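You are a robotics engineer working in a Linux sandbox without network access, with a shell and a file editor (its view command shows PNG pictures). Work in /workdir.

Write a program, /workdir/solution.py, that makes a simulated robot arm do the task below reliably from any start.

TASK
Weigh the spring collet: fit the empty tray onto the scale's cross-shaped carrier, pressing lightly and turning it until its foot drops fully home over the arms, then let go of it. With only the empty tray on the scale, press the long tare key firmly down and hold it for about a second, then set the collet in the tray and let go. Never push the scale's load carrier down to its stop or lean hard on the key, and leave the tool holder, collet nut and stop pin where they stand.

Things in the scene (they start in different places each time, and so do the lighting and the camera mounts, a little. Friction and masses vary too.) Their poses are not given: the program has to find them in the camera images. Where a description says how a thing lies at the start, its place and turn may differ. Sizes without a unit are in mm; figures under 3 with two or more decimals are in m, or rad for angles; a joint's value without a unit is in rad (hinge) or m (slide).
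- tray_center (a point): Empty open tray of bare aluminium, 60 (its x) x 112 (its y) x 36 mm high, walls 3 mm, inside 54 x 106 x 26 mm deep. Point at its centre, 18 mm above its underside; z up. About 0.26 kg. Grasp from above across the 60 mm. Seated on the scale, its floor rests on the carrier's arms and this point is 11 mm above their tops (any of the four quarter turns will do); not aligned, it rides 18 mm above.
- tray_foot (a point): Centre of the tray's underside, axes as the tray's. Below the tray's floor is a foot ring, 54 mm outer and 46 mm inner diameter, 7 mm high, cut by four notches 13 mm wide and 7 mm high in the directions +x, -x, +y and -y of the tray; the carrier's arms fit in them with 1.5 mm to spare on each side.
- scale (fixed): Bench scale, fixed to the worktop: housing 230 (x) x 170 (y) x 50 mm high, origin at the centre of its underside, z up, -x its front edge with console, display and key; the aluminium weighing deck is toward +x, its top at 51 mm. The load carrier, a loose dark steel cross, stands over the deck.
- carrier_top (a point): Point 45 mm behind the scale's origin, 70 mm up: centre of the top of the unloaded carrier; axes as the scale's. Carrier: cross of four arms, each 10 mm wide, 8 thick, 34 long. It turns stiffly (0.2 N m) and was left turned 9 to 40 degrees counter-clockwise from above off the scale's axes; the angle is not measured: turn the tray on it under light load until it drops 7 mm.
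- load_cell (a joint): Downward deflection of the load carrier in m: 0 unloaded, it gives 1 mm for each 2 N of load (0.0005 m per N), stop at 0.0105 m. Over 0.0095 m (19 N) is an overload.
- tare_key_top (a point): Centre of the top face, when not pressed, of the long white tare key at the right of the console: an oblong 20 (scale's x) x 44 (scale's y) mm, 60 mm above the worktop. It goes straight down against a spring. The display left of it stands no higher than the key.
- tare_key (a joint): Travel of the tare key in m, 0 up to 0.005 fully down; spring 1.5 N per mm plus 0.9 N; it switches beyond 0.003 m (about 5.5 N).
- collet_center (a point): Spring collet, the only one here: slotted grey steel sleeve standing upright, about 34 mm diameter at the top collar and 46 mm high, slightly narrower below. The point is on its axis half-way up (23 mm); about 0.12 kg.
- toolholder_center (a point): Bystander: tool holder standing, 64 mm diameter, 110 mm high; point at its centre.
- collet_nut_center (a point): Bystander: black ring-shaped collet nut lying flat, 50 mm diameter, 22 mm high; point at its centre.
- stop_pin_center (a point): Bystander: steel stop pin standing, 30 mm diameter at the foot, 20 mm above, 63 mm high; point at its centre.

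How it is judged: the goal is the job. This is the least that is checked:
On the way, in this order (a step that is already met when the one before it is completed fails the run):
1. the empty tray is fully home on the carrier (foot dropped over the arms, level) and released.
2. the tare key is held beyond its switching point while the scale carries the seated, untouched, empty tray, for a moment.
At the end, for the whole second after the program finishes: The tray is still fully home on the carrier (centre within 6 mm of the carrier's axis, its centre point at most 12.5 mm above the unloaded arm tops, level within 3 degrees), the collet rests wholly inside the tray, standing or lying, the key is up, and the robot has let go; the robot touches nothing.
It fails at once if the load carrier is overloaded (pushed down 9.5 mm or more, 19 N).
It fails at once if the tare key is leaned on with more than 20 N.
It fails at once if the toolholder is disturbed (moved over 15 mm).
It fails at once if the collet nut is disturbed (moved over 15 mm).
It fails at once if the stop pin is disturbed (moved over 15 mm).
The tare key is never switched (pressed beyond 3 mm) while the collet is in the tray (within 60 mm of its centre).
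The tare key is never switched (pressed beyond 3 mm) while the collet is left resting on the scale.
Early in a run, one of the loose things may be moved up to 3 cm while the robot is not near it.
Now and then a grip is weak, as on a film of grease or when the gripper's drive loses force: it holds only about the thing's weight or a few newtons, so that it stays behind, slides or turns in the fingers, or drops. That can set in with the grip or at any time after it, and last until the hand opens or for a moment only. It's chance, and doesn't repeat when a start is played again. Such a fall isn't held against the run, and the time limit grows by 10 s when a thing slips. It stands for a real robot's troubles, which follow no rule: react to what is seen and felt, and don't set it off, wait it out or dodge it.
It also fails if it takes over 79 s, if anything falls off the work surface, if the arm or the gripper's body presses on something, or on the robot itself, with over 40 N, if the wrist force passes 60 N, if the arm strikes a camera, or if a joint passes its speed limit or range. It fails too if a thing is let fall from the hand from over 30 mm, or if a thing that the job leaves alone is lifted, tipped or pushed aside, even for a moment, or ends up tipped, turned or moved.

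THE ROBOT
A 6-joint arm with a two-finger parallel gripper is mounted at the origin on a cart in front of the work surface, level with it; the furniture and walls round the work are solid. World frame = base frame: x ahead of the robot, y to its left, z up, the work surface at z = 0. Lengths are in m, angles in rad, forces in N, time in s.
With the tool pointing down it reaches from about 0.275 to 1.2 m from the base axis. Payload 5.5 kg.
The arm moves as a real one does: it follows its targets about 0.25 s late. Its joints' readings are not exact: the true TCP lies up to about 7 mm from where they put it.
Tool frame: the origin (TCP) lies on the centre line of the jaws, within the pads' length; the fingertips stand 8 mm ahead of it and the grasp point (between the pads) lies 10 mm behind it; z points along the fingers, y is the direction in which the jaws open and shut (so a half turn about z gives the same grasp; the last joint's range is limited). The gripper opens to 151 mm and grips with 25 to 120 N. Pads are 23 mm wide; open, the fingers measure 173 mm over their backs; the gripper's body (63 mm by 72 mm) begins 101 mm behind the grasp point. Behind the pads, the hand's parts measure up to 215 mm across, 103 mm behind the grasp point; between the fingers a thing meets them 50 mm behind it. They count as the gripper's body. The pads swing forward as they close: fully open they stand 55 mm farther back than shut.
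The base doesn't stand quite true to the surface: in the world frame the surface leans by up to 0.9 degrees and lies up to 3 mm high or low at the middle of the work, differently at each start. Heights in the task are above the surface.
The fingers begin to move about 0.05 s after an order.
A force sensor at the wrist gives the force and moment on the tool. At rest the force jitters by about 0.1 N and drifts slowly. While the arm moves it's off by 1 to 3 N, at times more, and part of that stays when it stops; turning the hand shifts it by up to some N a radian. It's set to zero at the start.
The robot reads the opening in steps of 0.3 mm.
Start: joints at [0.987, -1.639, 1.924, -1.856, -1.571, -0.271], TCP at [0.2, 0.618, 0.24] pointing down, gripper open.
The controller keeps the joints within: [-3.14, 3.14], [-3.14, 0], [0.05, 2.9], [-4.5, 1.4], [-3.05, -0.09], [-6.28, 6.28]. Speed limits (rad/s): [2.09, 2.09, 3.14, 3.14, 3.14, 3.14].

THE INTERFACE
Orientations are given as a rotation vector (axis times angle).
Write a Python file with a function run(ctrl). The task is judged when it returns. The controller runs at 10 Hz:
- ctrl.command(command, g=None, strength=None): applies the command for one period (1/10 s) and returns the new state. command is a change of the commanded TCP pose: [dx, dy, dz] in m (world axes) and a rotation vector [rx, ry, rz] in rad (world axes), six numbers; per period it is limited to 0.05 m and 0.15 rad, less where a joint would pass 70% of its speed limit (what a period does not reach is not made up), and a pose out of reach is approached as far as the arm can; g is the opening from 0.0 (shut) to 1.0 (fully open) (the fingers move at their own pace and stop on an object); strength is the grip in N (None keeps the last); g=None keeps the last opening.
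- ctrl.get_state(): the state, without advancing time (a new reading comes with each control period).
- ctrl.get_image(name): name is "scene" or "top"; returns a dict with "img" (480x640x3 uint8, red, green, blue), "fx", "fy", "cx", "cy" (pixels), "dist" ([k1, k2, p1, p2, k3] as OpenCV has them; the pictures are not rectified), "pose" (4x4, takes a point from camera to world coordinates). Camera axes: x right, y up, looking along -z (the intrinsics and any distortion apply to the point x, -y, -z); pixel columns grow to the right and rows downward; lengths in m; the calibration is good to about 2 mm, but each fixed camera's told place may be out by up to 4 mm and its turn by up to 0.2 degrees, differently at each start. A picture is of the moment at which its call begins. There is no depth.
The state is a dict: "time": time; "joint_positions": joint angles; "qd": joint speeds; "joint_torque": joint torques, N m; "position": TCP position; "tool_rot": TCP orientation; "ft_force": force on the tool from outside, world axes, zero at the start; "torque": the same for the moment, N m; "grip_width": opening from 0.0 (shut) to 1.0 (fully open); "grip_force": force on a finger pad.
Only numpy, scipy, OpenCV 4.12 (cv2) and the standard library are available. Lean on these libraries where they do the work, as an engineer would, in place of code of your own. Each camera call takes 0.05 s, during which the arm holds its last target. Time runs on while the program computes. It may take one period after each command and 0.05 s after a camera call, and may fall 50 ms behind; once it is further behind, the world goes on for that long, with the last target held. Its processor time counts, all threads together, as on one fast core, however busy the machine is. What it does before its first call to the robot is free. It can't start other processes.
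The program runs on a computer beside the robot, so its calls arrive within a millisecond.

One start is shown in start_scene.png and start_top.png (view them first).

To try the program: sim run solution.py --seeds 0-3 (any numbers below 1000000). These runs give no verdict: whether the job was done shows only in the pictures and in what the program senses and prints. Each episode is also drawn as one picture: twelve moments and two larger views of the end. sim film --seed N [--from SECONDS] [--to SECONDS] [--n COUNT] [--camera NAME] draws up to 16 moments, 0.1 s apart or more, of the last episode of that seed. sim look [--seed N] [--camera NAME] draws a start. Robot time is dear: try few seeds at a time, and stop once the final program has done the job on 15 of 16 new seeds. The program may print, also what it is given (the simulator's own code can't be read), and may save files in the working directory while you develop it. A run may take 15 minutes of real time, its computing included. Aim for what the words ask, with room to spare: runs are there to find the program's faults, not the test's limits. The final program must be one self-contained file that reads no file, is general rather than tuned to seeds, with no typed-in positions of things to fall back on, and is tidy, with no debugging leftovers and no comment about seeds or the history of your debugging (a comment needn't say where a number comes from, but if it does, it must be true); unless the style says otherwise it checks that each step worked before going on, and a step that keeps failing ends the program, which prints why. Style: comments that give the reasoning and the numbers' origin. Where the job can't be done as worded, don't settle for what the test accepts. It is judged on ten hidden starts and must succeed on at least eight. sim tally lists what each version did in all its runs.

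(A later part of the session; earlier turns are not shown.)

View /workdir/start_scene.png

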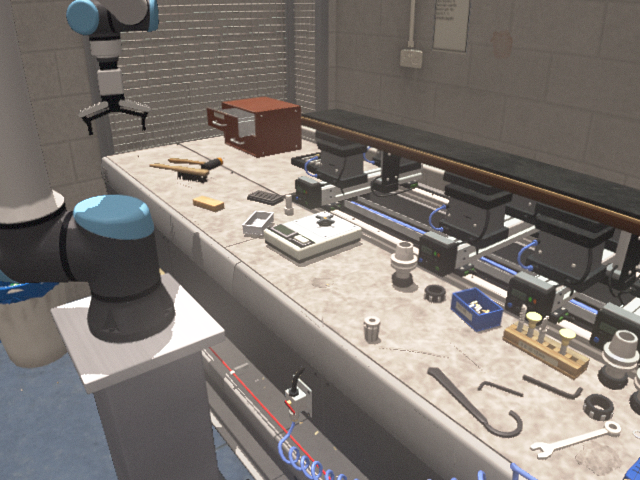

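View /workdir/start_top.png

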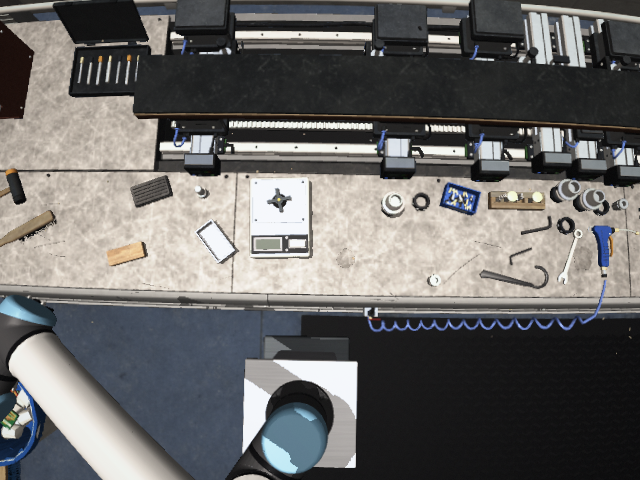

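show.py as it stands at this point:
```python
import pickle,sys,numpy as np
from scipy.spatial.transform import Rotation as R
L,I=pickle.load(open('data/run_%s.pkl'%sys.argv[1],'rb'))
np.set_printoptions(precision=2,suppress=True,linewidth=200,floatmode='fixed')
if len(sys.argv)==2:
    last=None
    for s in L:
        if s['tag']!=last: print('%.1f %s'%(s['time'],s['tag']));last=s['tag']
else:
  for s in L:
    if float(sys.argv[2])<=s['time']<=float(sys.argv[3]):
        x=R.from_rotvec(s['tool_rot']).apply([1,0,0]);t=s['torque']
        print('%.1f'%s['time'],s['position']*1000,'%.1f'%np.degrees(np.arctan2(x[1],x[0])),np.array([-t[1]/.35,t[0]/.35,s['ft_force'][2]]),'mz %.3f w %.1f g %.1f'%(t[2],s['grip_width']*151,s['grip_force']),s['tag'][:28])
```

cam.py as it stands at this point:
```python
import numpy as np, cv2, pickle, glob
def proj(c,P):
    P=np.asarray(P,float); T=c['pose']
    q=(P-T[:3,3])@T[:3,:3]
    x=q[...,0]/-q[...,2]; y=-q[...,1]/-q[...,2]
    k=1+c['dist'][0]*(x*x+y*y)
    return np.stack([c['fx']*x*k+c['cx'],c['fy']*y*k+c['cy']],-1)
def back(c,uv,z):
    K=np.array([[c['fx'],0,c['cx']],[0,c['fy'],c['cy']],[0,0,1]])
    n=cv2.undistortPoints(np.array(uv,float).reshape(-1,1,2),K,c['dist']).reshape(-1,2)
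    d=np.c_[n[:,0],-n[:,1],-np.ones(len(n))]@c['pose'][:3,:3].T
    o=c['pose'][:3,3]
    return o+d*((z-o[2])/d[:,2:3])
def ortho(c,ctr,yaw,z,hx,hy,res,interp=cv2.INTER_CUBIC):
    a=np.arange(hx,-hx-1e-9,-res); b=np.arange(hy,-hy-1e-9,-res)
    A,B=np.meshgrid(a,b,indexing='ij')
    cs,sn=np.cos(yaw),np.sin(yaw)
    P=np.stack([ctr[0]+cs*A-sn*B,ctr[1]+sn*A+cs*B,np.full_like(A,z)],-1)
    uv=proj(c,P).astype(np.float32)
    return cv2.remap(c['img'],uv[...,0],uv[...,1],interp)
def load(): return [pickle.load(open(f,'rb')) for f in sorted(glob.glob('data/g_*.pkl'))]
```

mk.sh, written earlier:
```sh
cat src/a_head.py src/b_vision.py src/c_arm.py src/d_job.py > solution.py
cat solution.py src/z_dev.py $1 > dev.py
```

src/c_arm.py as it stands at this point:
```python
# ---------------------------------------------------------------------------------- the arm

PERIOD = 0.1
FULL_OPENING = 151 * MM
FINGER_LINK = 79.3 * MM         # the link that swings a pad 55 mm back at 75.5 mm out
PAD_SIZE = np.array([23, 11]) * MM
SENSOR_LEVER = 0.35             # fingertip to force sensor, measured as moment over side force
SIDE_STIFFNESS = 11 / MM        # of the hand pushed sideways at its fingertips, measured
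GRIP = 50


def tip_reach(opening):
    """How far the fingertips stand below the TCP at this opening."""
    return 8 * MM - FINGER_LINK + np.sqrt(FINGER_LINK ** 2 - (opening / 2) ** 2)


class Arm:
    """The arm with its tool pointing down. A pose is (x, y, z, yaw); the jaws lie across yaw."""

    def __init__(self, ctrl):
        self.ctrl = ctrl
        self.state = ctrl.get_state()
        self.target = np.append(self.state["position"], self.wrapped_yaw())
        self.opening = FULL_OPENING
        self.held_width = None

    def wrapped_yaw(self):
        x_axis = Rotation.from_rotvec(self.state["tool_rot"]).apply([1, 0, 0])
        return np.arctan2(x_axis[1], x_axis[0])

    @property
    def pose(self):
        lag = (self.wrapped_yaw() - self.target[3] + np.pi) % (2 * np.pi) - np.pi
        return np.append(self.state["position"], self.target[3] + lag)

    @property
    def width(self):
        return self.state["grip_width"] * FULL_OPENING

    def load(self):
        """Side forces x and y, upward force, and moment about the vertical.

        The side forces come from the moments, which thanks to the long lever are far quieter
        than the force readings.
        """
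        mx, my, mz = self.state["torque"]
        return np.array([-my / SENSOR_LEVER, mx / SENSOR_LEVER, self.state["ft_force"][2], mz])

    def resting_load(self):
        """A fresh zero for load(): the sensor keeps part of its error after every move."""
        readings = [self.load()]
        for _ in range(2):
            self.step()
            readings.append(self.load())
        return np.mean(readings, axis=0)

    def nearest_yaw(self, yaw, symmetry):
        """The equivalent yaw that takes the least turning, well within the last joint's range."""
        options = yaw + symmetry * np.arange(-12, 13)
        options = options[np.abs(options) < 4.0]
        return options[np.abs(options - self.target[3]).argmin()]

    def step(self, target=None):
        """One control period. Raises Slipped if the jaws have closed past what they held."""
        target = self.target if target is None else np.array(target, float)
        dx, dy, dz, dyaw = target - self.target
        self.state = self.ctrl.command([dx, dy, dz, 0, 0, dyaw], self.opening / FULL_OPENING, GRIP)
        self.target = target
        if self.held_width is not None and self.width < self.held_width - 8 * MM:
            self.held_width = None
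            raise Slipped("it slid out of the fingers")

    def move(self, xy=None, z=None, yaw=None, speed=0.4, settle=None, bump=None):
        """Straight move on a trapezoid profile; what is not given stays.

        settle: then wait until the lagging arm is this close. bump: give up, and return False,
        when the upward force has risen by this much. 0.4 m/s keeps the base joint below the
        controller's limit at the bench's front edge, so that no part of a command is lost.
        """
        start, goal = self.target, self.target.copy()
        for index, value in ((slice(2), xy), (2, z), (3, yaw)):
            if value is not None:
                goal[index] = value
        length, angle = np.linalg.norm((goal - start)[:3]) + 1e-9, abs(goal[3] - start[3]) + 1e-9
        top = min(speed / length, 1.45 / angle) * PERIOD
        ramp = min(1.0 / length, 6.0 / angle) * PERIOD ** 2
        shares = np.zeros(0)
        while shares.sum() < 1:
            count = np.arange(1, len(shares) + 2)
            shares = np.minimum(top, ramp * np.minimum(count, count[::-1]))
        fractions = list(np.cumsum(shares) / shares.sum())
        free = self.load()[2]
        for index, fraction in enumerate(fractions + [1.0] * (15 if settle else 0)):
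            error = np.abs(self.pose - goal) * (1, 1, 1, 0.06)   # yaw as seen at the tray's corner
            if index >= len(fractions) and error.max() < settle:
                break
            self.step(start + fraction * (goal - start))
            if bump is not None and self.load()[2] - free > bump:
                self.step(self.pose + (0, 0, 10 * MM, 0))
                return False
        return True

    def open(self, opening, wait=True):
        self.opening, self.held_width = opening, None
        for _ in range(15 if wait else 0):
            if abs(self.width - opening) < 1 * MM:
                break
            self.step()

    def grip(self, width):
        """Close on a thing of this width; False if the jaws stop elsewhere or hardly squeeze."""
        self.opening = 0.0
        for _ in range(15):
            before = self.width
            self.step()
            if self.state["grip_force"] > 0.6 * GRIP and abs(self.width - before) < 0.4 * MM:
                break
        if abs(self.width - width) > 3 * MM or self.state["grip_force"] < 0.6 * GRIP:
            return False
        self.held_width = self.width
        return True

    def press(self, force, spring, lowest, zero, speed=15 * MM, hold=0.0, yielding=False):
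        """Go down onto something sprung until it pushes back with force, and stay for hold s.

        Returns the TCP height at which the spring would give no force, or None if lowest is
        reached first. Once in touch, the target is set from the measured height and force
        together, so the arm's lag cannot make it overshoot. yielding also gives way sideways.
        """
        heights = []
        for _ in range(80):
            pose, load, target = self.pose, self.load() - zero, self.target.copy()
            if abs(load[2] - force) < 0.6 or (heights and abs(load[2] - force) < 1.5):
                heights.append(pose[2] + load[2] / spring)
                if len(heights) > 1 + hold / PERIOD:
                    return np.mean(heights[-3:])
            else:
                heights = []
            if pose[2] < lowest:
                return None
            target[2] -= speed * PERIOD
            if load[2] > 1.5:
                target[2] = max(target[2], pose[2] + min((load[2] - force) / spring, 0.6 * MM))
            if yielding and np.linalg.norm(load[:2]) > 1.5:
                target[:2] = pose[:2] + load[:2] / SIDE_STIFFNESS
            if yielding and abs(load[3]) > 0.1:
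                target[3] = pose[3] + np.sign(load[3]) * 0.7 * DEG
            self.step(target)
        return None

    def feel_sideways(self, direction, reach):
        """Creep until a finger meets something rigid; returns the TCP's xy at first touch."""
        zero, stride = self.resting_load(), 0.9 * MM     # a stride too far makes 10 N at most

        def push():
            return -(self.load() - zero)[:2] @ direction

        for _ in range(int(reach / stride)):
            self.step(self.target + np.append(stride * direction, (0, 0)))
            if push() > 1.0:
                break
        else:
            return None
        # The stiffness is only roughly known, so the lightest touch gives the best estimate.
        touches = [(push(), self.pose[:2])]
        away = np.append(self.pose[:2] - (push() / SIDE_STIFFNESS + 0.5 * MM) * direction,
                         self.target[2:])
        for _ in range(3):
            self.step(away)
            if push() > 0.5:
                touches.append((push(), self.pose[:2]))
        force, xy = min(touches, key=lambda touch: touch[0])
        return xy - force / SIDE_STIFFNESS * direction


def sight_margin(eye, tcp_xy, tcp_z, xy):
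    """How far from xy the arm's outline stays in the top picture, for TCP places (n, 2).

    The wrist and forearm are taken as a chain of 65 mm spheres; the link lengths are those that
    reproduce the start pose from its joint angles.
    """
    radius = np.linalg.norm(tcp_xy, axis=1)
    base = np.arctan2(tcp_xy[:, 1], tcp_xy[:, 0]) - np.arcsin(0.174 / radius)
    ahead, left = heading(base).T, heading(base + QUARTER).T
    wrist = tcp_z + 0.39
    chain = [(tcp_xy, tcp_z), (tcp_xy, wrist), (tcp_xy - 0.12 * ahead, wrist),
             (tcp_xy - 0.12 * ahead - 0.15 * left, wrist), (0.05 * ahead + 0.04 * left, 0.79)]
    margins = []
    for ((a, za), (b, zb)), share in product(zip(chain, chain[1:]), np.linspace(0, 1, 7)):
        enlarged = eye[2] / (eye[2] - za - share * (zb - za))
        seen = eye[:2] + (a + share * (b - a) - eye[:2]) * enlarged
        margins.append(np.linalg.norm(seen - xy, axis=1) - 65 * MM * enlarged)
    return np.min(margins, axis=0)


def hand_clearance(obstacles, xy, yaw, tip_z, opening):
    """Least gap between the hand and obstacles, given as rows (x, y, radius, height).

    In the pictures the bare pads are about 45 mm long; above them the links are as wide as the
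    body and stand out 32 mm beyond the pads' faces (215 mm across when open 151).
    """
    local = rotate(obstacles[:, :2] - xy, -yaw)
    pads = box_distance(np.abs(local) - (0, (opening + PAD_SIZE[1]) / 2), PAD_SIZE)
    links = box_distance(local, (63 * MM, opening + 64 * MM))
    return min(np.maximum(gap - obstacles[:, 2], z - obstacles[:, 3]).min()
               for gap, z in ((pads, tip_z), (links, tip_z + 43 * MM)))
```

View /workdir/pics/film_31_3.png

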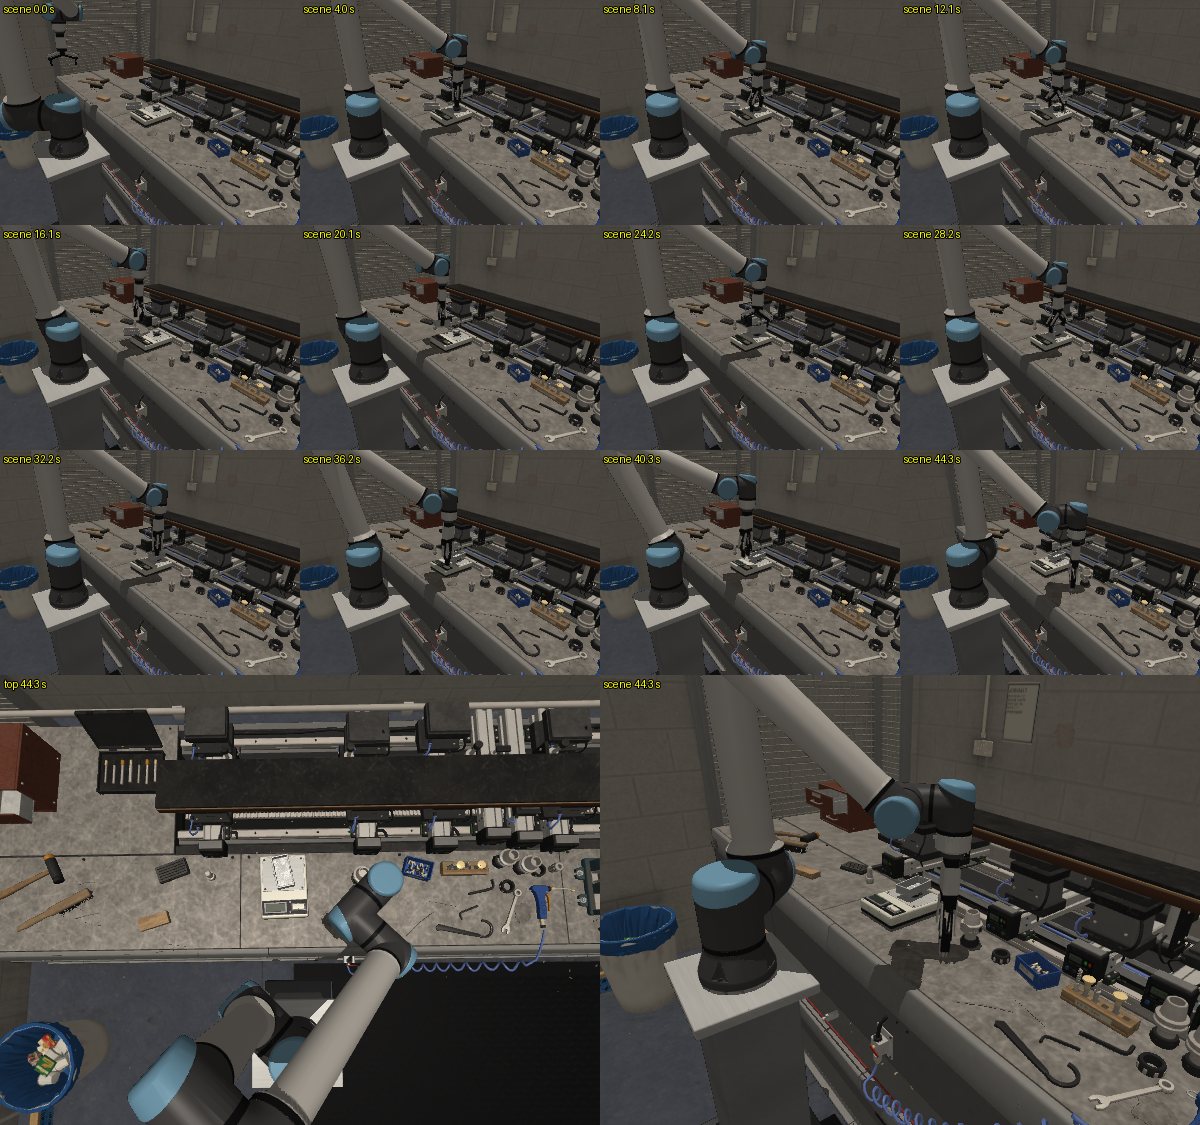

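```bash
cd /workdir; python3 - <<'E'
s=open('src/c_arm.py').read()
s=s.replace("abs(self.width - width) > 3 * MM","abs(self.width - width) > 7 * MM")
s=s.replace("""abs(load[2] - force) < 0.6 or""","""abs(load[2] - force) < 0.8 or""")
s=s.replace("""            target[2] -= speed * PERIOD
            if load[2] > 1.5:
                target[2] = max(target[2], pose[2] + min((load[2] - force) / spring, 0.6 * MM))
""","""            excess = min((load[2] - force) / spring, 0.6 * MM)
            if heights:
                target[2] += 0.2 * excess    # trims out what the joints' friction withholds
            elif load[2] > 1.5:
                target[2] = max(target[2] - speed * PERIOD, pose[2] + excess)
            else:
                target[2] -= speed * PERIOD
""")
open('src/c_arm.py','w').write(s)
E
cat > hook2.py <<'E'
_fs=Arm.feel_sideways
def fs(self,d,reach):
    a=_fs(self,d,reach)
    self.move(a-d*(self.width-0.068-0.004),settle=0.0005)
    b=_fs(self,-d,0.01)
    print('play',(a-b)@d*1000,'expected',self.width*1000-68)
    return a
Arm.feel_sideways=fs
E
sh mk.sh hook2.py; sim run dev.py --seeds 20,22,26
```

```text
seed 20: ran (46.9 s, 0.65 s of it while the program computed)
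  peaks (forces smoothed over 0.04 s; joint_speed as a share of its limit): {'wrist_N': 13.02, 'joint_speed': 0.43}
  printed:
    play 25.650906142310145 expected 25.86832891246685
    play 25.616797019843276 expected 25.86832891246685
     17.3 s  carrier felt [3.4 2.4 6.3] mm from where it was seen
     19.0 s  tray at [ 0.406 -0.381], 12 mm of room for the fingers
     27.6 s  tray stands on the carrier
     34.4 s  tray dropped 6.9 mm, -0.9 degrees from the angle seen
     39.0 s  tray's floor felt 0.3 mm above its seated height
     44.4 s  key held 5.6 mm down
    Stopped: the collet is lost
    log 0.3143
seed 22: ran (65.03 s, 0.62 s of it while the program computed)
  peaks (forces smoothed over 0.04 s; joint_speed as a share of its limit): {'wrist_N': 31.73, 'joint_speed': 0.43}
  printed:
    play 25.520415031559313 expected 25.86832891246685
    play 25.53937929546356 expected 25.86832891246685
     18.6 s  carrier felt [3.7 0.2 2.5] mm from where it was seen
     20.4 s  tray at [ 0.506 -0.321], 12 mm of room for the fingers
     30.4 s  tray stands on the carrier
     37.2 s  tray dropped 1.5 mm, 3.8 degrees from the angle seen
     39.9 s  tray dropped 3.1 mm, -7.0 degrees from the angle seen
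     42.2 s  tray dropped 4.9 mm, 2.1 degrees from the angle seen
     47.2 s  tray's floor felt -0.2 mm above its seated height
     52.4 s  key held 4.0 mm down
     52.9 s  collet at [0.492 0.281], 12 mm of room for the fingers
     62.1 s  collet down -1.2
     63.7 s  Found(xy=array([0.62725365, 0.07683306]), yaw=0.0, score=0.6582931280136108)
     63.7 s  done
    log 0.3325
seed 26: ran (20.77 s, 0.77 s of it while the program computed)
  peaks (forces smoothed over 0.04 s; joint_speed as a share of its limit): {'wrist_N': 9.62, 'joint_speed': 0.43}
  printed:
    play 25.710034909703964 expected 25.86832891246685
    play 25.812230794279994 expected 25.86832891246685
     17.5 s  carrier felt [ 7.4 -5.   2.5] mm from where it was seen
    Stopped: there is no room for the fingers round the tray
    log 0.3044
seed 20 drawn, picture: /workdir/pics/film_34_20.png
seed 22 drawn, picture: /workdir/pics/film_34_22.png
seed 26 drawn, picture: /workdir/pics/film_34_26.png
3 run
```

```bash
cd /workdir; python3 show.py 0.3325 33.5 43; python3 - <<'E'
from cam import *
o=[]
for k in ('0.3143','0.3325','0.3044'):
    L,I=pickle.load(open('data/run_%s.pkl'%k,'rb'))
    r=[ortho(c,(0.53,0),0,0.03,0.2,0.6,0.002)[...,::-1] for t,n,c in I[:3]]
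    o.append(np.hstack(r+[r[0]*0]*(3-len(r))))
    print(k,max((np.linalg.norm(s['ft_force']),s['time'],s['tag']) for s in L))
cv2.imwrite('t.png',np.vstack(o))
E
```

View /workdir/t.png

```text
33.5 [626.53  76.83  73.58] -1.5 [ 0.03 -0.06 -0.06] mz 0.008 w 134.1 g 0.0 move<grip_tray_ends<turn_tra
33.6 [626.54  76.83  73.46] -1.5 [ 0.01 -0.06  0.23] mz 0.001 w 134.1 g 0.0 resting_load<grip_tray_ends<
33.7 [626.55  76.85  73.41] -1.5 [ 0.02 -0.04  0.23] mz 0.008 w 134.1 g 0.0 resting_load<grip_tray_ends<
33.8 [626.57  76.85  73.40] -1.5 [ 0.12 -0.04 -0.13] mz -0.005 w 128.0 g 0.0 grip<grip_tray_ends<turn_tra
33.9 [626.64  76.82  73.46] -1.5 [-0.58  0.18  2.69] mz -0.000 w 113.7 g 72.4 grip<grip_tray_ends<turn_tra
34.0 [626.71  76.80  73.56] -1.5 [-0.85 -0.09  3.03] mz -0.001 w 113.7 g 71.6 grip<grip_tray_ends<turn_tra
34.1 [626.69  76.82  73.52] -1.5 [-0.84 -0.07  2.86] mz 0.008 w 113.7 g 71.6 press<turn_tray_home<seat_tr
34.2 [626.66  76.85  73.48] -1.5 [-0.07  0.32  1.34] mz 0.010 w 114.8 g 22.3 move<turn_tray_home<seat_tra
34.3 [626.66  76.86  73.47] -1.4 [-0.08  0.09  1.08] mz -0.009 w 114.8 g 20.6 turn_until_drop<turn_tray_ho
34.4 [626.61  76.83  73.45] -0.6 [-0.28 -0.07  1.23] mz -0.019 w 114.8 g 20.6 turn_until_drop<turn_tray_ho
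34.5 [626.60  76.82  73.42] 1.0 [-0.16 -0.27  0.85] mz -0.012 w 114.8 g 20.6 turn_until_drop<turn_tray_ho
34.6 [626.64  76.80  73.43] 3.0 [-0.10 -0.27  1.45] mz -0.010 w 114.8 g 20.6 turn_until_drop<turn_tray_ho
34.7 [626.65  76.81  73.46] 5.2 [-0.08 -0.31  0.72] mz -0.013 w 114.8 g 20.6 turn_until_drop<turn_tray_ho
34.8 [626.65  76.80  73.45] 7.6 [-0.09 -0.34  0.72] mz -0.014 w 114.8 g 20.6 turn_until_drop<turn_tray_ho
34.9 [626.65  76.81  73.45] 10.1 [-0.09 -0.36  0.84] mz -0.008 w 114.8 g 20.6 turn_until_drop<turn_tray_ho
35.0 [626.63  76.78  73.42] 12.6 [-0.07 -0.32  1.26] mz -0.024 w 114.8 g 20.6 turn_until_drop<turn_tray_ho
35.1 [626.66  76.82  73.46] 15.0 [ 0.05 -0.22  1.41] mz -0.008 w 114.8 g 20.6 turn_until_drop<turn_tray_ho
35.2 [626.64  76.81  73.43] 17.0 [ 0.06 -0.19  1.37] mz -0.011 w 114.8 g 20.6 turn_until_drop<turn_tray_ho
35.3 [626.65  76.81  73.45] 18.6 [ 0.02 -0.26  0.88] mz -0.003 w 114.8 g 20.6 turn_until_drop<turn_tray_ho
35.4 [626.63  76.79  73.41] 19.8 [ 0.05 -0.37  0.50] mz -0.016 w 114.8 g 20.6 turn_until_drop<turn_tray_ho
35.5 [626.59  76.79  73.41] 21.0 [-0.07 -0.45 -0.08] mz -0.007 w 114.8 g 20.6 turn_until_drop<turn_tray_ho
35.6 [626.40  76.84  73.25] 22.1 [-0.02  0.01 -1.57] mz 0.014 w 114.8 g 20.0 turn_until_drop<turn_tray_ho
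35.7 [626.45  76.87  73.27] 23.1 [-0.13  0.06 -0.05] mz 0.004 w 114.8 g 18.9 turn_until_drop<turn_tray_ho
35.8 [626.49  76.84  73.31] 24.1 [-0.02  0.00 -1.05] mz 0.001 w 114.8 g 18.9 turn_until_drop<turn_tray_ho
35.9 [626.50  76.84  73.30] 25.1 [ 0.03  0.01 -0.97] mz -0.003 w 114.8 g 18.9 turn_until_drop<turn_tray_ho
36.0 [626.53  76.84  73.34] 26.1 [ 0.05  0.02 -0.09] mz -0.002 w 114.8 g 18.9 turn_until_drop<turn_tray_ho
36.1 [626.53  76.85  73.33] 27.1 [ 0.04 -0.02 -0.57] mz -0.006 w 114.8 g 18.9 turn_until_drop<turn_tray_ho
36.2 [626.53  76.84  73.32] 28.1 [ 0.04  0.03 -0.60] mz -0.004 w 114.8 g 18.9 turn_until_drop<turn_tray_ho
36.3 [626.50  76.83  73.30] 29.1 [ 0.01 -0.01 -0.49] mz -0.000 w 114.8 g 20.5 turn_until_drop<turn_tray_ho
36.4 [626.50  76.84  73.31] 30.1 [-0.18  0.67 -0.35] mz -0.020 w 114.8 g 20.6 turn_until_drop<turn_tray_ho
36.5 [626.45  76.98  73.28] 31.1 [-0.74  1.95  0.34] mz -0.105 w 114.8 g 20.6 turn_until_drop<turn_tray_ho
36.6 [626.43  76.96  73.28] 32.1 [-0.72  1.47  0.19] mz -0.224 w 114.8 g 20.8 turn_until_drop<turn_tray_ho
36.7 [626.44  76.95  73.28] 33.0 [-0.72  1.49  0.04] mz -0.220 w 114.8 g 20.8 turn_until_drop<turn_tray_ho
36.8 [626.41  76.98  73.23] 33.3 [-0.77  1.39  0.44] mz -0.212 w 114.8 g 20.8 press<turn_tray_home<seat_tr
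36.9 [626.41  76.99  72.97] 33.0 [-0.60  0.78  0.90] mz -0.127 w 114.8 g 20.8 press<turn_tray_home<seat_tr
37.0 [626.39  77.05  72.59] 32.8 [-0.59  0.38  1.79] mz -0.054 w 114.8 g 20.8 press<turn_tray_home<seat_tr
37.1 [626.41  77.06  72.36] 32.6 [-0.61  0.18  2.33] mz -0.024 w 114.8 g 20.8 press<turn_tray_home<seat_tr
37.2 [626.42  77.11  72.20] 32.5 [-0.45  0.27  2.40] mz -0.014 w 114.8 g 20.8 press<turn_tray_home<seat_tr
37.3 [626.48  77.09  72.16] 32.4 [-0.52 -0.09  2.49] mz -0.005 w 114.8 g 20.8 move<turn_tray_home<seat_tra
37.4 [626.56  77.26  72.08] 32.3 [-0.61 -1.20  2.21] mz -0.026 w 114.8 g 20.8 move<turn_tray_home<seat_tra
37.5 [626.77  77.57  72.06] 32.3 [-0.50 -2.15  1.92] mz -0.036 w 114.8 g 20.8 turn_until_drop<turn_tray_ho
37.6 [626.91  77.86  72.02] 31.9 [-0.67 -2.25  2.05] mz -0.016 w 114.8 g 20.8 turn_until_drop<turn_tray_ho
37.7 [627.04  78.09  72.04] 31.3 [-0.57 -1.50  1.93] mz -0.005 w 114.8 g 20.8 turn_until_drop<turn_tray_ho
37.8 [627.07  78.26  72.01] 30.5 [-0.19 -0.40  1.62] mz 0.023 w 114.8 g 20.8 turn_until_drop<turn_tray_ho
37.9 [627.11  78.39  72.01] 29.6 [-0.05 -0.07  1.90] mz 0.031 w 114.8 g 20.8 turn_until_drop<turn_tray_ho
38.0 [627.15  78.41  72.02] 28.7 [0.04 0.00 2.06] mz 0.028 w 114.8 g 20.8 turn_until_drop<turn_tray_ho
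38.1 [627.16  78.44  72.03] 27.7 [ 0.06 -0.01  2.00] mz 0.023 w 114.8 g 20.8 turn_until_drop<turn_tray_ho
38.2 [627.13  78.45  72.01] 26.7 [0.04 0.02 2.08] mz 0.022 w 114.8 g 20.8 turn_until_drop<turn_tray_ho
38.3 [627.17  78.43  72.04] 25.7 [ 0.05 -0.01  1.65] mz 0.021 w 114.8 g 20.8 turn_until_drop<turn_tray_ho
38.4 [627.15  78.41  72.02] 24.7 [ 0.07 -1.02  1.81] mz 0.069 w 114.8 g 20.8 turn_until_drop<turn_tray_ho
38.5 [627.21  78.30  72.06] 23.7 [ 0.53 -2.38  1.08] mz 0.121 w 114.8 g 20.8 turn_until_drop<turn_tray_ho
38.6 [627.28  78.18  72.09] 22.7 [ 1.07 -3.62  1.06] mz 0.163 w 114.8 g 20.9 turn_until_drop<turn_tray_ho
38.7 [627.36  78.10  72.17] 21.7 [ 1.47 -3.92  1.07] mz 0.262 w 114.8 g 21.0 turn_until_drop<turn_tray_ho
38.8 [627.38  78.11  72.17] 20.8 [ 1.40 -4.06  0.91] mz 0.251 w 114.8 g 21.0 turn_until_drop<turn_tray_ho
38.9 [627.40  78.04  72.14] 20.5 [ 1.17 -3.73  1.24] mz 0.229 w 114.8 g 21.0 press<turn_tray_home<seat_tr
39.0 [627.45  77.92  71.87] 20.8 [ 0.33 -2.41  1.78] mz 0.128 w 114.8 g 21.0 press<turn_tray_home<seat_tr
39.1 [627.51  77.82  71.64] 21.0 [-0.28 -1.26  1.72] mz 0.079 w 114.8 g 21.0 press<turn_tray_home<seat_tr
39.2 [627.56  77.74  71.51] 21.2 [-0.30 -0.64  1.90] mz 0.045 w 114.8 g 21.0 press<turn_tray_home<seat_tr
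39.3 [627.56  77.72  71.35] 21.3 [-0.29 -0.24  1.75] mz 0.028 w 114.8 g 21.0 press<turn_tray_home<seat_tr
39.4 [627.60  77.70  71.25] 21.4 [-0.43 -0.08  1.88] mz 0.016 w 114.8 g 21.0 press<turn_tray_home<seat_tr
39.5 [627.60  77.69  71.10] 21.4 [-0.38 -0.01  1.93] mz 0.033 w 114.8 g 21.0 press<turn_tray_home<seat_tr
39.6 [627.64  77.69  70.99] 21.5 [-0.38  0.03  2.07] mz 0.034 w 114.8 g 21.1 press<turn_tray_home<seat_tr
39.7 [627.63  77.69  70.87] 21.5 [-0.36  0.06  2.09] mz 0.046 w 114.8 g 21.1 press<turn_tray_home<seat_tr
39.8 [627.65  77.69  70.81] 21.5 [-0.31  0.08  2.31] mz 0.052 w 114.8 g 21.1 press<turn_tray_home<seat_tr
39.9 [627.66  77.68  70.71] 21.5 [-0.28  0.08  2.23] mz 0.052 w 114.8 g 21.1 press<turn_tray_home<seat_tr
40.0 [627.64  77.68  70.64] 21.5 [-0.07  0.33  2.22] mz 0.044 w 114.8 g 21.1 move<turn_tray_home<seat_tra
40.1 [627.51  77.45  70.57] 21.5 [0.39 1.46 2.36] mz 0.040 w 114.8 g 21.2 move<turn_tray_home<seat_tra
40.2 [627.20  77.09  70.53] 21.5 [0.30 3.38 1.56] mz 0.059 w 114.8 g 21.1 move<turn_tray_home<seat_tra
40.3 [626.72  76.58  70.43] 21.5 [-0.20  4.68  1.53] mz 0.080 w 114.8 g 20.7 turn_until_drop<turn_tray_ho
40.4 [626.38  76.15  70.38] 21.9 [-0.28  4.94  1.81] mz 0.075 w 114.8 g 20.6 turn_until_drop<turn_tray_ho
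40.5 [626.25  75.86  70.37] 22.5 [-0.22  4.20  1.63] mz 0.056 w 114.8 g 20.6 turn_until_drop<turn_tray_ho
40.6 [626.16  75.60  70.38] 23.3 [-0.34  2.52  1.02] mz 0.029 w 114.8 g 20.6 turn_until_drop<turn_tray_ho
40.7 [626.12  75.40  70.38] 24.2 [-0.33  0.89  1.13] mz -0.006 w 114.8 g 20.6 turn_until_drop<turn_tray_ho
40.8 [626.14  75.26  70.40] 25.1 [-0.14  0.05  0.59] mz -0.012 w 114.8 g 20.6 turn_until_drop<turn_tray_ho
40.9 [626.12  75.21  70.39] 26.1 [-0.26 -0.29  0.60] mz -0.005 w 114.8 g 20.6 turn_until_drop<turn_tray_ho
41.0 [626.09  75.18  70.37] 27.1 [-0.39 -0.11  0.11] mz -0.010 w 114.8 g 20.6 turn_until_drop<turn_tray_ho
41.1 [626.05  75.30  70.33] 28.1 [-0.59  1.60  1.23] mz -0.086 w 114.8 g 20.5 turn_until_drop<turn_tray_ho
41.2 [625.99  75.41  70.29] 29.1 [-1.09  2.75  1.43] mz -0.126 w 114.8 g 20.6 turn_until_drop<turn_tray_ho
41.3 [625.93  75.47  70.27] 30.1 [-1.54  3.80  1.19] mz -0.168 w 114.8 g 20.7 turn_until_drop<turn_tray_ho
41.4 [625.87  75.60  70.22] 31.0 [-1.95  4.55  0.99] mz -0.182 w 114.8 g 20.8 turn_until_drop<turn_tray_ho
41.5 [625.80  75.66  70.15] 31.3 [-1.86  4.44  1.15] mz -0.171 w 114.8 g 20.8 press<turn_tray_home<seat_tr
41.6 [625.81  75.80  69.94] 31.0 [-1.05  3.14  1.40] mz -0.072 w 114.8 g 20.5 press<turn_tray_home<seat_tr
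41.7 [625.75  75.93  69.64] 30.8 [-0.99  1.97  1.61] mz -0.076 w 114.8 g 20.5 press<turn_tray_home<seat_tr
41.8 [625.70  76.05  69.44] 30.7 [-1.02  1.26  1.88] mz -0.060 w 114.8 g 20.5 press<turn_tray_home<seat_tr
41.9 [625.72  76.09  69.26] 30.6 [-1.06  0.95  2.10] mz -0.050 w 114.8 g 20.5 press<turn_tray_home<seat_tr
42.0 [625.69  76.13  69.12] 30.6 [-1.04  0.71  2.19] mz -0.046 w 114.8 g 20.5 press<turn_tray_home<seat_tr
42.1 [625.67  76.16  69.03] 30.6 [-0.95  0.51  2.28] mz -0.039 w 114.8 g 20.5 press<turn_tray_home<seat_tr
42.2 [625.68  76.18  68.94] 30.6 [-0.86  0.53  2.08] mz -0.048 w 114.8 g 20.6 press<turn_tray_home<seat_tr
42.3 [625.71  76.19  68.92] 30.6 [-0.62  0.50  2.12] mz -0.053 w 114.8 g 20.6 move<turn_tray_home<seat_tra
42.4 [625.61  76.19  69.19] 30.6 [-0.09 -0.03  0.44] mz -0.004 w 121.2 g 0.0 open<tray_is_home<seat_tray
42.5 [625.63  76.18  69.60] 30.6 [ 0.03 -0.03  0.37] mz -0.003 w 133.8 g 0.0 open<tray_is_home<seat_tray
42.6 [625.53  76.18  70.09] 30.6 [ 0.05 -0.06 -0.75] mz -0.005 w 134.1 g 0.0 move<tray_is_home<seat_tray
42.7 [625.37  76.19  73.39] 30.6 [ 0.01 -0.03 -0.95] mz -0.001 w 134.1 g 0.0 move<tray_is_home<seat_tray
42.8 [625.44  76.17  82.24] 30.5 [-0.00 -0.04  0.15] mz 0.024 w 134.1 g 0.0 move<tray_is_home<seat_tray
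42.9 [625.81  76.12  95.53] 30.6 [ 0.04 -0.07  0.59] mz 0.005 w 134.1 g 0.0 move<tray_is_home<seat_tray
0.3143 (np.float64(12.41165815010712), 14.8667, 'feel_sideways<fs<feel_carrier')
0.3325 (np.float64(33.64396340104384), 46.325, 'press<tray_is_home<seat_tray')
0.3044 (np.float64(10.60049264340272), 8.6, 'feel_sideways<fs<feel_carrier')
```

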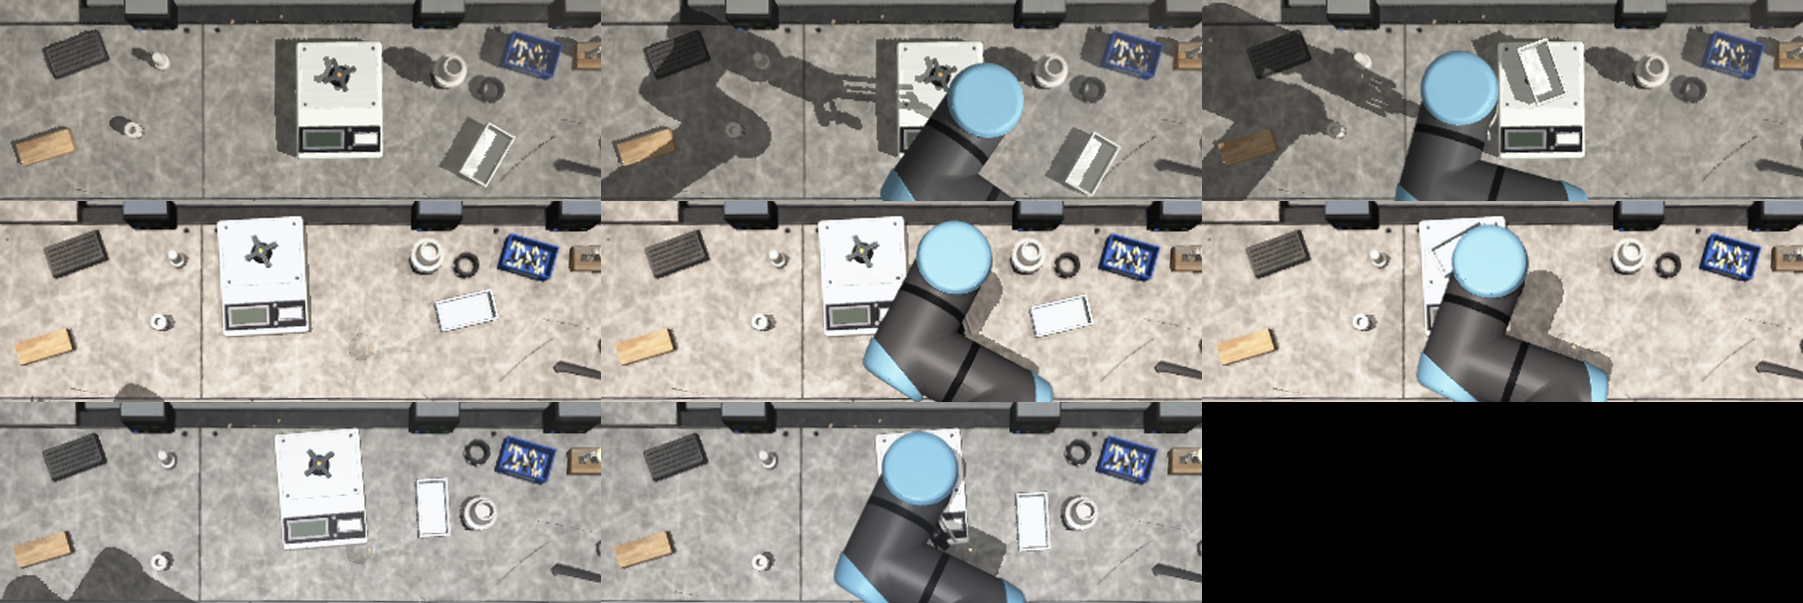

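```bash
cd /workdir; python3 show.py 0.3325 42.9 47.3; python3 show.py 0.3325 20.3 30.5 | awk 'NR%2'; sim film --seed 22 --from 43 --to 47 --n 8
```

```text
42.9 [625.81  76.12  95.53] 30.6 [ 0.04 -0.07  0.59] mz 0.005 w 134.1 g 0.0 move<tray_is_home<seat_tray
43.0 [626.11  76.09 108.58] 30.6 [ 0.05 -0.10  1.14] mz 0.005 w 134.1 g 0.0 move<tray_is_home<seat_tray
43.1 [626.17  76.10 117.44] 30.6 [ 0.10 -0.10 -0.28] mz -0.000 w 128.0 g 0.0 open<tray_is_home<seat_tray
43.2 [625.94  76.14 122.08] 30.6 [ 0.08 -0.10 -0.17] mz -0.010 w 111.7 g 0.0 open<tray_is_home<seat_tray
43.3 [625.79  76.14 124.41] 30.6 [ 0.05 -0.10 -0.41] mz -0.002 w 95.5 g 0.0 open<tray_is_home<seat_tray
43.4 [625.70  76.14 125.52] 30.6 [ 0.05 -0.09 -0.33] mz 0.006 w 79.6 g 0.0 open<tray_is_home<seat_tray
43.5 [625.68  76.14 126.07] 30.6 [-0.00 -0.07 -0.10] mz 0.001 w 63.7 g 0.0 open<tray_is_home<seat_tray
43.6 [625.62  76.17 126.30] 30.6 [ 0.02 -0.03 -0.13] mz 0.010 w 47.5 g 0.0 open<tray_is_home<seat_tray
43.7 [625.65  76.16 126.43] 30.6 [ 0.03 -0.05  0.20] mz 0.004 w 31.6 g 0.0 open<tray_is_home<seat_tray
43.8 [625.61  76.15 126.46] 30.6 [ 0.02 -0.06  0.12] mz 0.007 w 15.6 g 0.0 open<tray_is_home<seat_tray
43.9 [625.60  76.17 126.48] 30.6 [ 0.05 -0.04  0.01] mz 0.009 w 0.6 g 0.0 open<tray_is_home<seat_tray
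44.0 [625.68  76.15 126.28] 30.6 [ 0.03 -0.05  0.48] mz 0.011 w 0.0 g 0.0 move<tray_is_home<seat_tray
44.1 [625.78  76.13 123.69] 30.6 [ 0.04 -0.04  0.16] mz -0.006 w 0.0 g 0.0 move<tray_is_home<seat_tray
44.2 [625.81  76.15 118.45] 30.6 [ 0.01 -0.10  0.67] mz 0.011 w -0.0 g 0.0 move<tray_is_home<seat_tray
44.3 [625.77  76.14 111.67] 30.6 [-0.02 -0.08  0.41] mz 0.011 w 0.0 g 0.0 move<tray_is_home<seat_tray
44.4 [625.70  76.15 104.30] 30.6 [-0.00 -0.02 -0.38] mz 0.018 w 0.0 g 0.0 move<tray_is_home<seat_tray
44.5 [625.55  76.16  98.93] 30.6 [-0.01 -0.04 -0.62] mz 0.013 w 0.0 g 0.0 move<tray_is_home<seat_tray
44.6 [625.54  76.17  95.99] 30.6 [ 0.00 -0.05 -0.32] mz 0.023 w 0.0 g 0.0 move<tray_is_home<seat_tray
44.7 [625.57  76.17  94.55] 30.6 [ 0.02 -0.05  0.07] mz 0.017 w 0.0 g 0.0 move<tray_is_home<seat_tray
44.8 [625.57  76.19  93.83] 30.6 [0.00 0.00 0.34] mz 0.020 w 0.0 g 0.0 move<tray_is_home<seat_tray
44.9 [625.61  76.15  93.52] 30.6 [ 0.02 -0.03  0.44] mz 0.011 w -0.0 g 0.0 resting_load<tray_is_home<se
45.0 [625.61  76.17  93.36] 30.6 [ 0.01 -0.01  0.55] mz 0.016 w 0.0 g 0.0 resting_load<tray_is_home<se
45.1 [625.62  76.16  93.25] 30.6 [ 0.01 -0.01  0.70] mz 0.009 w 0.0 g 0.0 press<tray_is_home<seat_tray
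45.2 [625.62  76.18  92.72] 30.6 [0.01 0.00 0.82] mz 0.018 w 0.0 g 0.0 press<tray_is_home<seat_tray
45.3 [625.64  76.16  91.78] 30.6 [ 0.02 -0.01  1.01] mz 0.007 w 0.0 g 0.0 press<tray_is_home<seat_tray
45.4 [625.63  76.18  90.53] 30.6 [ 0.01 -0.05  0.45] mz 0.014 w 0.0 g 0.0 press<tray_is_home<seat_tray
45.5 [625.63  76.18  89.18] 30.6 [-0.00 -0.05  0.11] mz 0.017 w 0.0 g 0.0 press<tray_is_home<seat_tray
45.6 [625.60  76.17  87.73] 30.6 [ 0.03 -0.05  0.18] mz 0.019 w 0.0 g 0.0 press<tray_is_home<seat_tray
45.7 [625.61  76.16  86.27] 30.6 [ 0.01 -0.04  0.33] mz 0.015 w 0.0 g 0.0 press<tray_is_home<seat_tray
45.8 [625.62  76.18  84.79] 30.6 [ 0.02 -0.00  0.20] mz 0.017 w 0.0 g 0.0 press<tray_is_home<seat_tray
45.9 [625.61  76.19  83.30] 30.6 [ 0.01 -0.01  0.65] mz 0.020 w 0.0 g 0.0 press<tray_is_home<seat_tray
46.0 [625.63  76.16  81.82] 30.6 [-0.53 -0.34  1.12] mz 0.009 w -0.0 g 0.6 press<tray_is_home<seat_tray
46.1 [625.67  76.12  80.41] 30.6 [-1.66 -0.21  3.97] mz 0.015 w 0.0 g 1.8 press<tray_is_home<seat_tray
46.2 [626.21  76.08  79.59] 30.6 [-7.26  1.54 22.78] mz -0.020 w 0.0 g 11.0 press<tray_is_home<seat_tray
46.3 [626.73  76.06  79.49] 30.6 [-12.98   2.21  31.60] mz -0.068 w 0.0 g 15.6 press<tray_is_home<seat_tray
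46.4 [626.58  76.13  79.69] 30.6 [-2.01  1.73 12.38] mz -0.061 w 0.0 g 5.9 press<tray_is_home<seat_tray
46.5 [626.29  76.15  79.85] 30.6 [1.28 0.93 4.80] mz -0.006 w 0.0 g 2.2 press<tray_is_home<seat_tray
46.6 [626.16  76.13  80.17] 30.6 [1.28 0.66 4.14] mz -0.006 w 0.0 g 1.9 press<tray_is_home<seat_tray
46.7 [626.08  76.15  80.47] 30.6 [1.26 0.51 3.46] mz -0.006 w 0.0 g 1.6 press<tray_is_home<seat_tray
46.8 [625.93  76.16  80.81] 30.6 [1.11 0.28 2.24] mz 0.003 w 0.0 g 1.2 move<rise<tray_is_home
46.9 [625.58  76.17  83.06] 30.6 [-0.04  0.00 -0.47] mz 0.006 w 0.0 g 0.0 move<rise<tray_is_home
47.0 [625.43  76.21  89.65] 30.6 [ 0.01 -0.02 -0.23] mz -0.003 w 0.0 g 0.0 move<rise<tray_is_home
47.1 [625.65  76.16 101.47] 30.6 [-0.02 -0.06 -0.04] mz 0.011 w 0.0 g 0.0 move<rise<tray_is_home
47.2 [625.99  76.10 115.34] 30.6 [ 0.06 -0.02  1.23] mz 0.010 w 0.0 g 0.0 move<rise<tray_is_home
20.4 [507.43 -71.93 142.79] -61.5 [-0.23 -0.40  0.72] mz 0.021 w 93.9 g 0.0 move<look_at<find_tray
20.7 [500.61 -82.76 142.52] -61.7 [-0.04  0.42  0.18] mz 0.008 w 86.0 g 0.0 move<pick_up<set_tray_on_car
20.9 [ 501.18 -106.84  142.51] -63.2 [-0.03  0.65  0.11] mz 0.022 w 86.0 g 0.0 move<pick_up<set_tray_on_car
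21.1 [ 503.41 -157.87  142.73] -66.5 [ 0.06  0.21 -0.51] mz 0.000 w 86.0 g 0.0 move<pick_up<set_tray_on_car
21.3 [ 505.51 -221.78  142.95] -70.7 [ 0.03 -0.27 -0.79] mz 0.002 w 86.0 g 0.0 move<pick_up<set_tray_on_car
21.5 [ 506.26 -278.30  142.93] -74.3 [ 0.06 -0.74 -0.24] mz 0.002 w 86.0 g 0.0 move<pick_up<set_tray_on_car
21.7 [ 505.95 -308.89  142.72] -76.3 [-0.01 -0.57 -0.11] mz 0.005 w 86.0 g 0.0 move<pick_up<set_tray_on_car
21.9 [ 505.70 -317.95  142.57] -76.8 [-0.00 -0.23 -0.20] mz 0.011 w 86.0 g 0.0 move<pick_up<set_tray_on_car
22.1 [ 505.84 -320.26  138.86] -77.0 [ 0.02 -0.11  1.63] mz 0.012 w 86.0 g 0.0 move<pick_up<set_tray_on_car
22.3 [ 506.08 -321.00  114.91] -77.0 [ 0.01 -0.08  1.41] mz 0.009 w 86.0 g 0.0 move<pick_up<set_tray_on_car
22.5 [ 506.20 -321.25   78.88] -77.0 [ 0.06 -0.11  1.60] mz 0.000 w 86.0 g 0.0 move<pick_up<set_tray_on_car
22.7 [ 505.92 -320.97   43.52] -77.0 [ 0.02 -0.09 -0.49] mz 0.010 w 86.0 g 0.0 move<pick_up<set_tray_on_car
22.9 [ 505.59 -320.61   27.70] -77.0 [ 0.05 -0.12  0.01] mz -0.010 w 86.0 g 0.0 move<pick_up<set_tray_on_car
23.1 [ 505.58 -320.59   23.73] -77.0 [ 0.01 -0.09 -0.32] mz 0.003 w 86.0 g 0.0 move<pick_up<set_tray_on_car
23.3 [ 505.62 -320.60   22.88] -77.0 [ 0.02 -0.10 -0.16] mz 0.000 w 63.7 g 0.0 grip<pick_up<set_tray_on_car
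23.5 [ 506.04 -321.06   23.26] -77.0 [-1.36  1.67 10.09] mz -0.008 w 58.4 g 54.7 grip<pick_up<set_tray_on_car
23.7 [ 505.52 -320.50   23.64] -77.0 [-0.06 -0.03 -3.10] mz 0.003 w 58.4 g 53.6 move<carry<set_tray_on_carri
23.9 [ 505.42 -320.40   27.75] -77.0 [ 0.02 -0.12 -2.18] mz 0.001 w 58.4 g 53.6 move<carry<set_tray_on_carri
24.1 [ 505.34 -320.30   35.81] -77.0 [-0.03 -0.12 -3.55] mz -0.001 w 58.4 g 53.6 move<carry<set_tray_on_carri
24.3 [ 505.57 -320.57   59.64] -77.0 [ 0.02 -0.11 -3.72] mz 0.008 w 58.4 g 53.6 move<carry<set_tray_on_carri
24.5 [ 505.89 -320.92   93.76] -77.0 [ 0.04 -0.08 -3.33] mz 0.024 w 58.4 g 53.6 move<carry<set_tray_on_carri
24.7 [ 506.08 -321.14  127.29] -77.0 [ 0.07 -0.15 -0.07] mz 0.008 w 58.4 g 53.6 move<carry<set_tray_on_carri
24.9 [ 505.91 -320.44  142.50] -77.0 [-0.14 -0.52 -1.51] mz 0.009 w 58.4 g 53.6 move<carry<set_tray_on_carri
25.1 [ 509.68 -307.70  146.33] -77.5 [-0.33 -1.07 -2.01] mz -0.004 w 58.4 g 53.6 move<carry<set_tray_on_carri
25.3 [ 522.12 -268.98  147.18] -78.9 [-0.09 -0.51 -2.60] mz 0.004 w 58.4 g 53.6 move<carry<set_tray_on_carri
25.5 [ 538.53 -216.86  147.37] -80.8 [ 0.00 -0.25 -2.10] mz -0.010 w 58.4 g 53.6 move<carry<set_tray_on_carri
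25.7 [ 555.69 -161.26  147.38] -82.8 [ 0.02 -0.09 -4.58] mz 0.012 w 58.4 g 53.6 move<carry<set_tray_on_carri
25.9 [ 572.92 -104.91  147.42] -84.9 [ 0.01 -0.12 -2.70] mz -0.015 w 58.4 g 53.6 move<carry<set_tray_on_carri
26.1 [590.14 -48.36 147.41] -87.0 [ 0.00 -0.14 -1.98] mz -0.014 w 58.4 g 53.6 move<carry<set_tray_on_carri
26.3 [607.24   7.88 147.54] -89.0 [ 0.15  0.34 -4.04] mz 0.007 w 58.4 g 53.6 move<carry<set_tray_on_carri
26.5 [620.03  52.38 147.58] -90.6 [ 0.35  0.88 -3.15] mz -0.008 w 58.4 g 53.6 move<carry<set_tray_on_carri
26.7 [624.83  70.83 147.41] -91.3 [ 0.17  0.30 -2.40] mz 0.004 w 58.4 g 53.6 move<carry<set_tray_on_carri
26.9 [625.99  75.54 147.36] -91.4 [ 0.08  0.01 -2.51] mz -0.003 w 58.4 g 53.6 move<carry<set_tray_on_carri
27.1 [626.45  76.56 144.69] -91.5 [ 0.07 -0.03 -1.96] mz 0.004 w 58.4 g 53.6 move<set_tray_on_carrier<sea
27.3 [626.49  76.78 133.14] -91.5 [ 0.08 -0.12 -2.42] mz -0.000 w 58.4 g 53.6 move<set_tray_on_carrier<sea
27.5 [626.41  76.83 118.36] -91.5 [ 0.08 -0.13 -2.69] mz -0.005 w 58.4 g 53.6 move<set_tray_on_carrier<sea
27.7 [626.26  76.87 110.13] -91.5 [ 0.07 -0.06 -3.21] mz 0.013 w 58.4 g 53.6 move<set_tray_on_carrier<sea
27.9 [626.30  76.88 108.00] -91.5 [ 0.05 -0.05 -2.68] mz -0.000 w 58.4 g 53.6 resting_load<set_tray_on_car
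28.1 [626.31  76.86 107.46] -91.5 [ 0.03 -0.06 -2.38] mz 0.000 w 58.4 g 53.6 press<set_tray_on_carrier<se
28.3 [626.39  76.85 106.00] -91.5 [ 0.06 -0.10 -2.27] mz 0.003 w 58.4 g 53.6 press<set_tray_on_carrier<se
28.5 [626.33  76.86 103.34] -91.5 [ 0.08 -0.11 -1.57] mz -0.001 w 58.4 g 53.6 press<set_tray_on_carrier<se
28.7 [626.33  76.87 100.45] -91.5 [ 0.03 -0.08 -2.51] mz 0.005 w 58.4 g 53.6 press<set_tray_on_carrier<se
28.9 [626.34  76.87  97.46] -91.5 [ 0.08 -0.10 -2.16] mz -0.007 w 58.4 g 53.6 press<set_tray_on_carrier<se
29.1 [626.31  76.87  94.44] -91.5 [ 0.04 -0.10 -1.96] mz -0.004 w 58.4 g 53.6 press<set_tray_on_carrier<se
29.3 [626.31  76.88  91.45] -91.5 [ 0.02 -0.11 -1.69] mz -0.019 w 58.4 g 53.7 press<set_tray_on_carrier<se
29.5 [626.60  76.83  88.80] -91.5 [-0.92  0.08  2.49] mz -0.019 w 58.4 g 54.1 press<set_tray_on_carrier<se
29.7 [626.69  76.83  88.22] -91.5 [-1.15  0.20  3.43] mz -0.011 w 58.4 g 54.2 press<set_tray_on_carrier<se
29.9 [626.71  76.81  88.78] -91.5 [-0.56  0.19  2.23] mz -0.006 w 58.4 g 54.2 press<set_tray_on_carrier<se
30.1 [626.68  76.82  89.19] -91.5 [-0.04  0.16  1.66] mz -0.004 w 58.4 g 54.1 press<set_tray_on_carrier<se
30.3 [626.70  76.83  89.62] -91.5 [0.41 0.15 0.84] mz 0.004 w 58.4 g 54.0 press<set_tray_on_carrier<se
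picture: /workdir/pics/part_0_22.png
```

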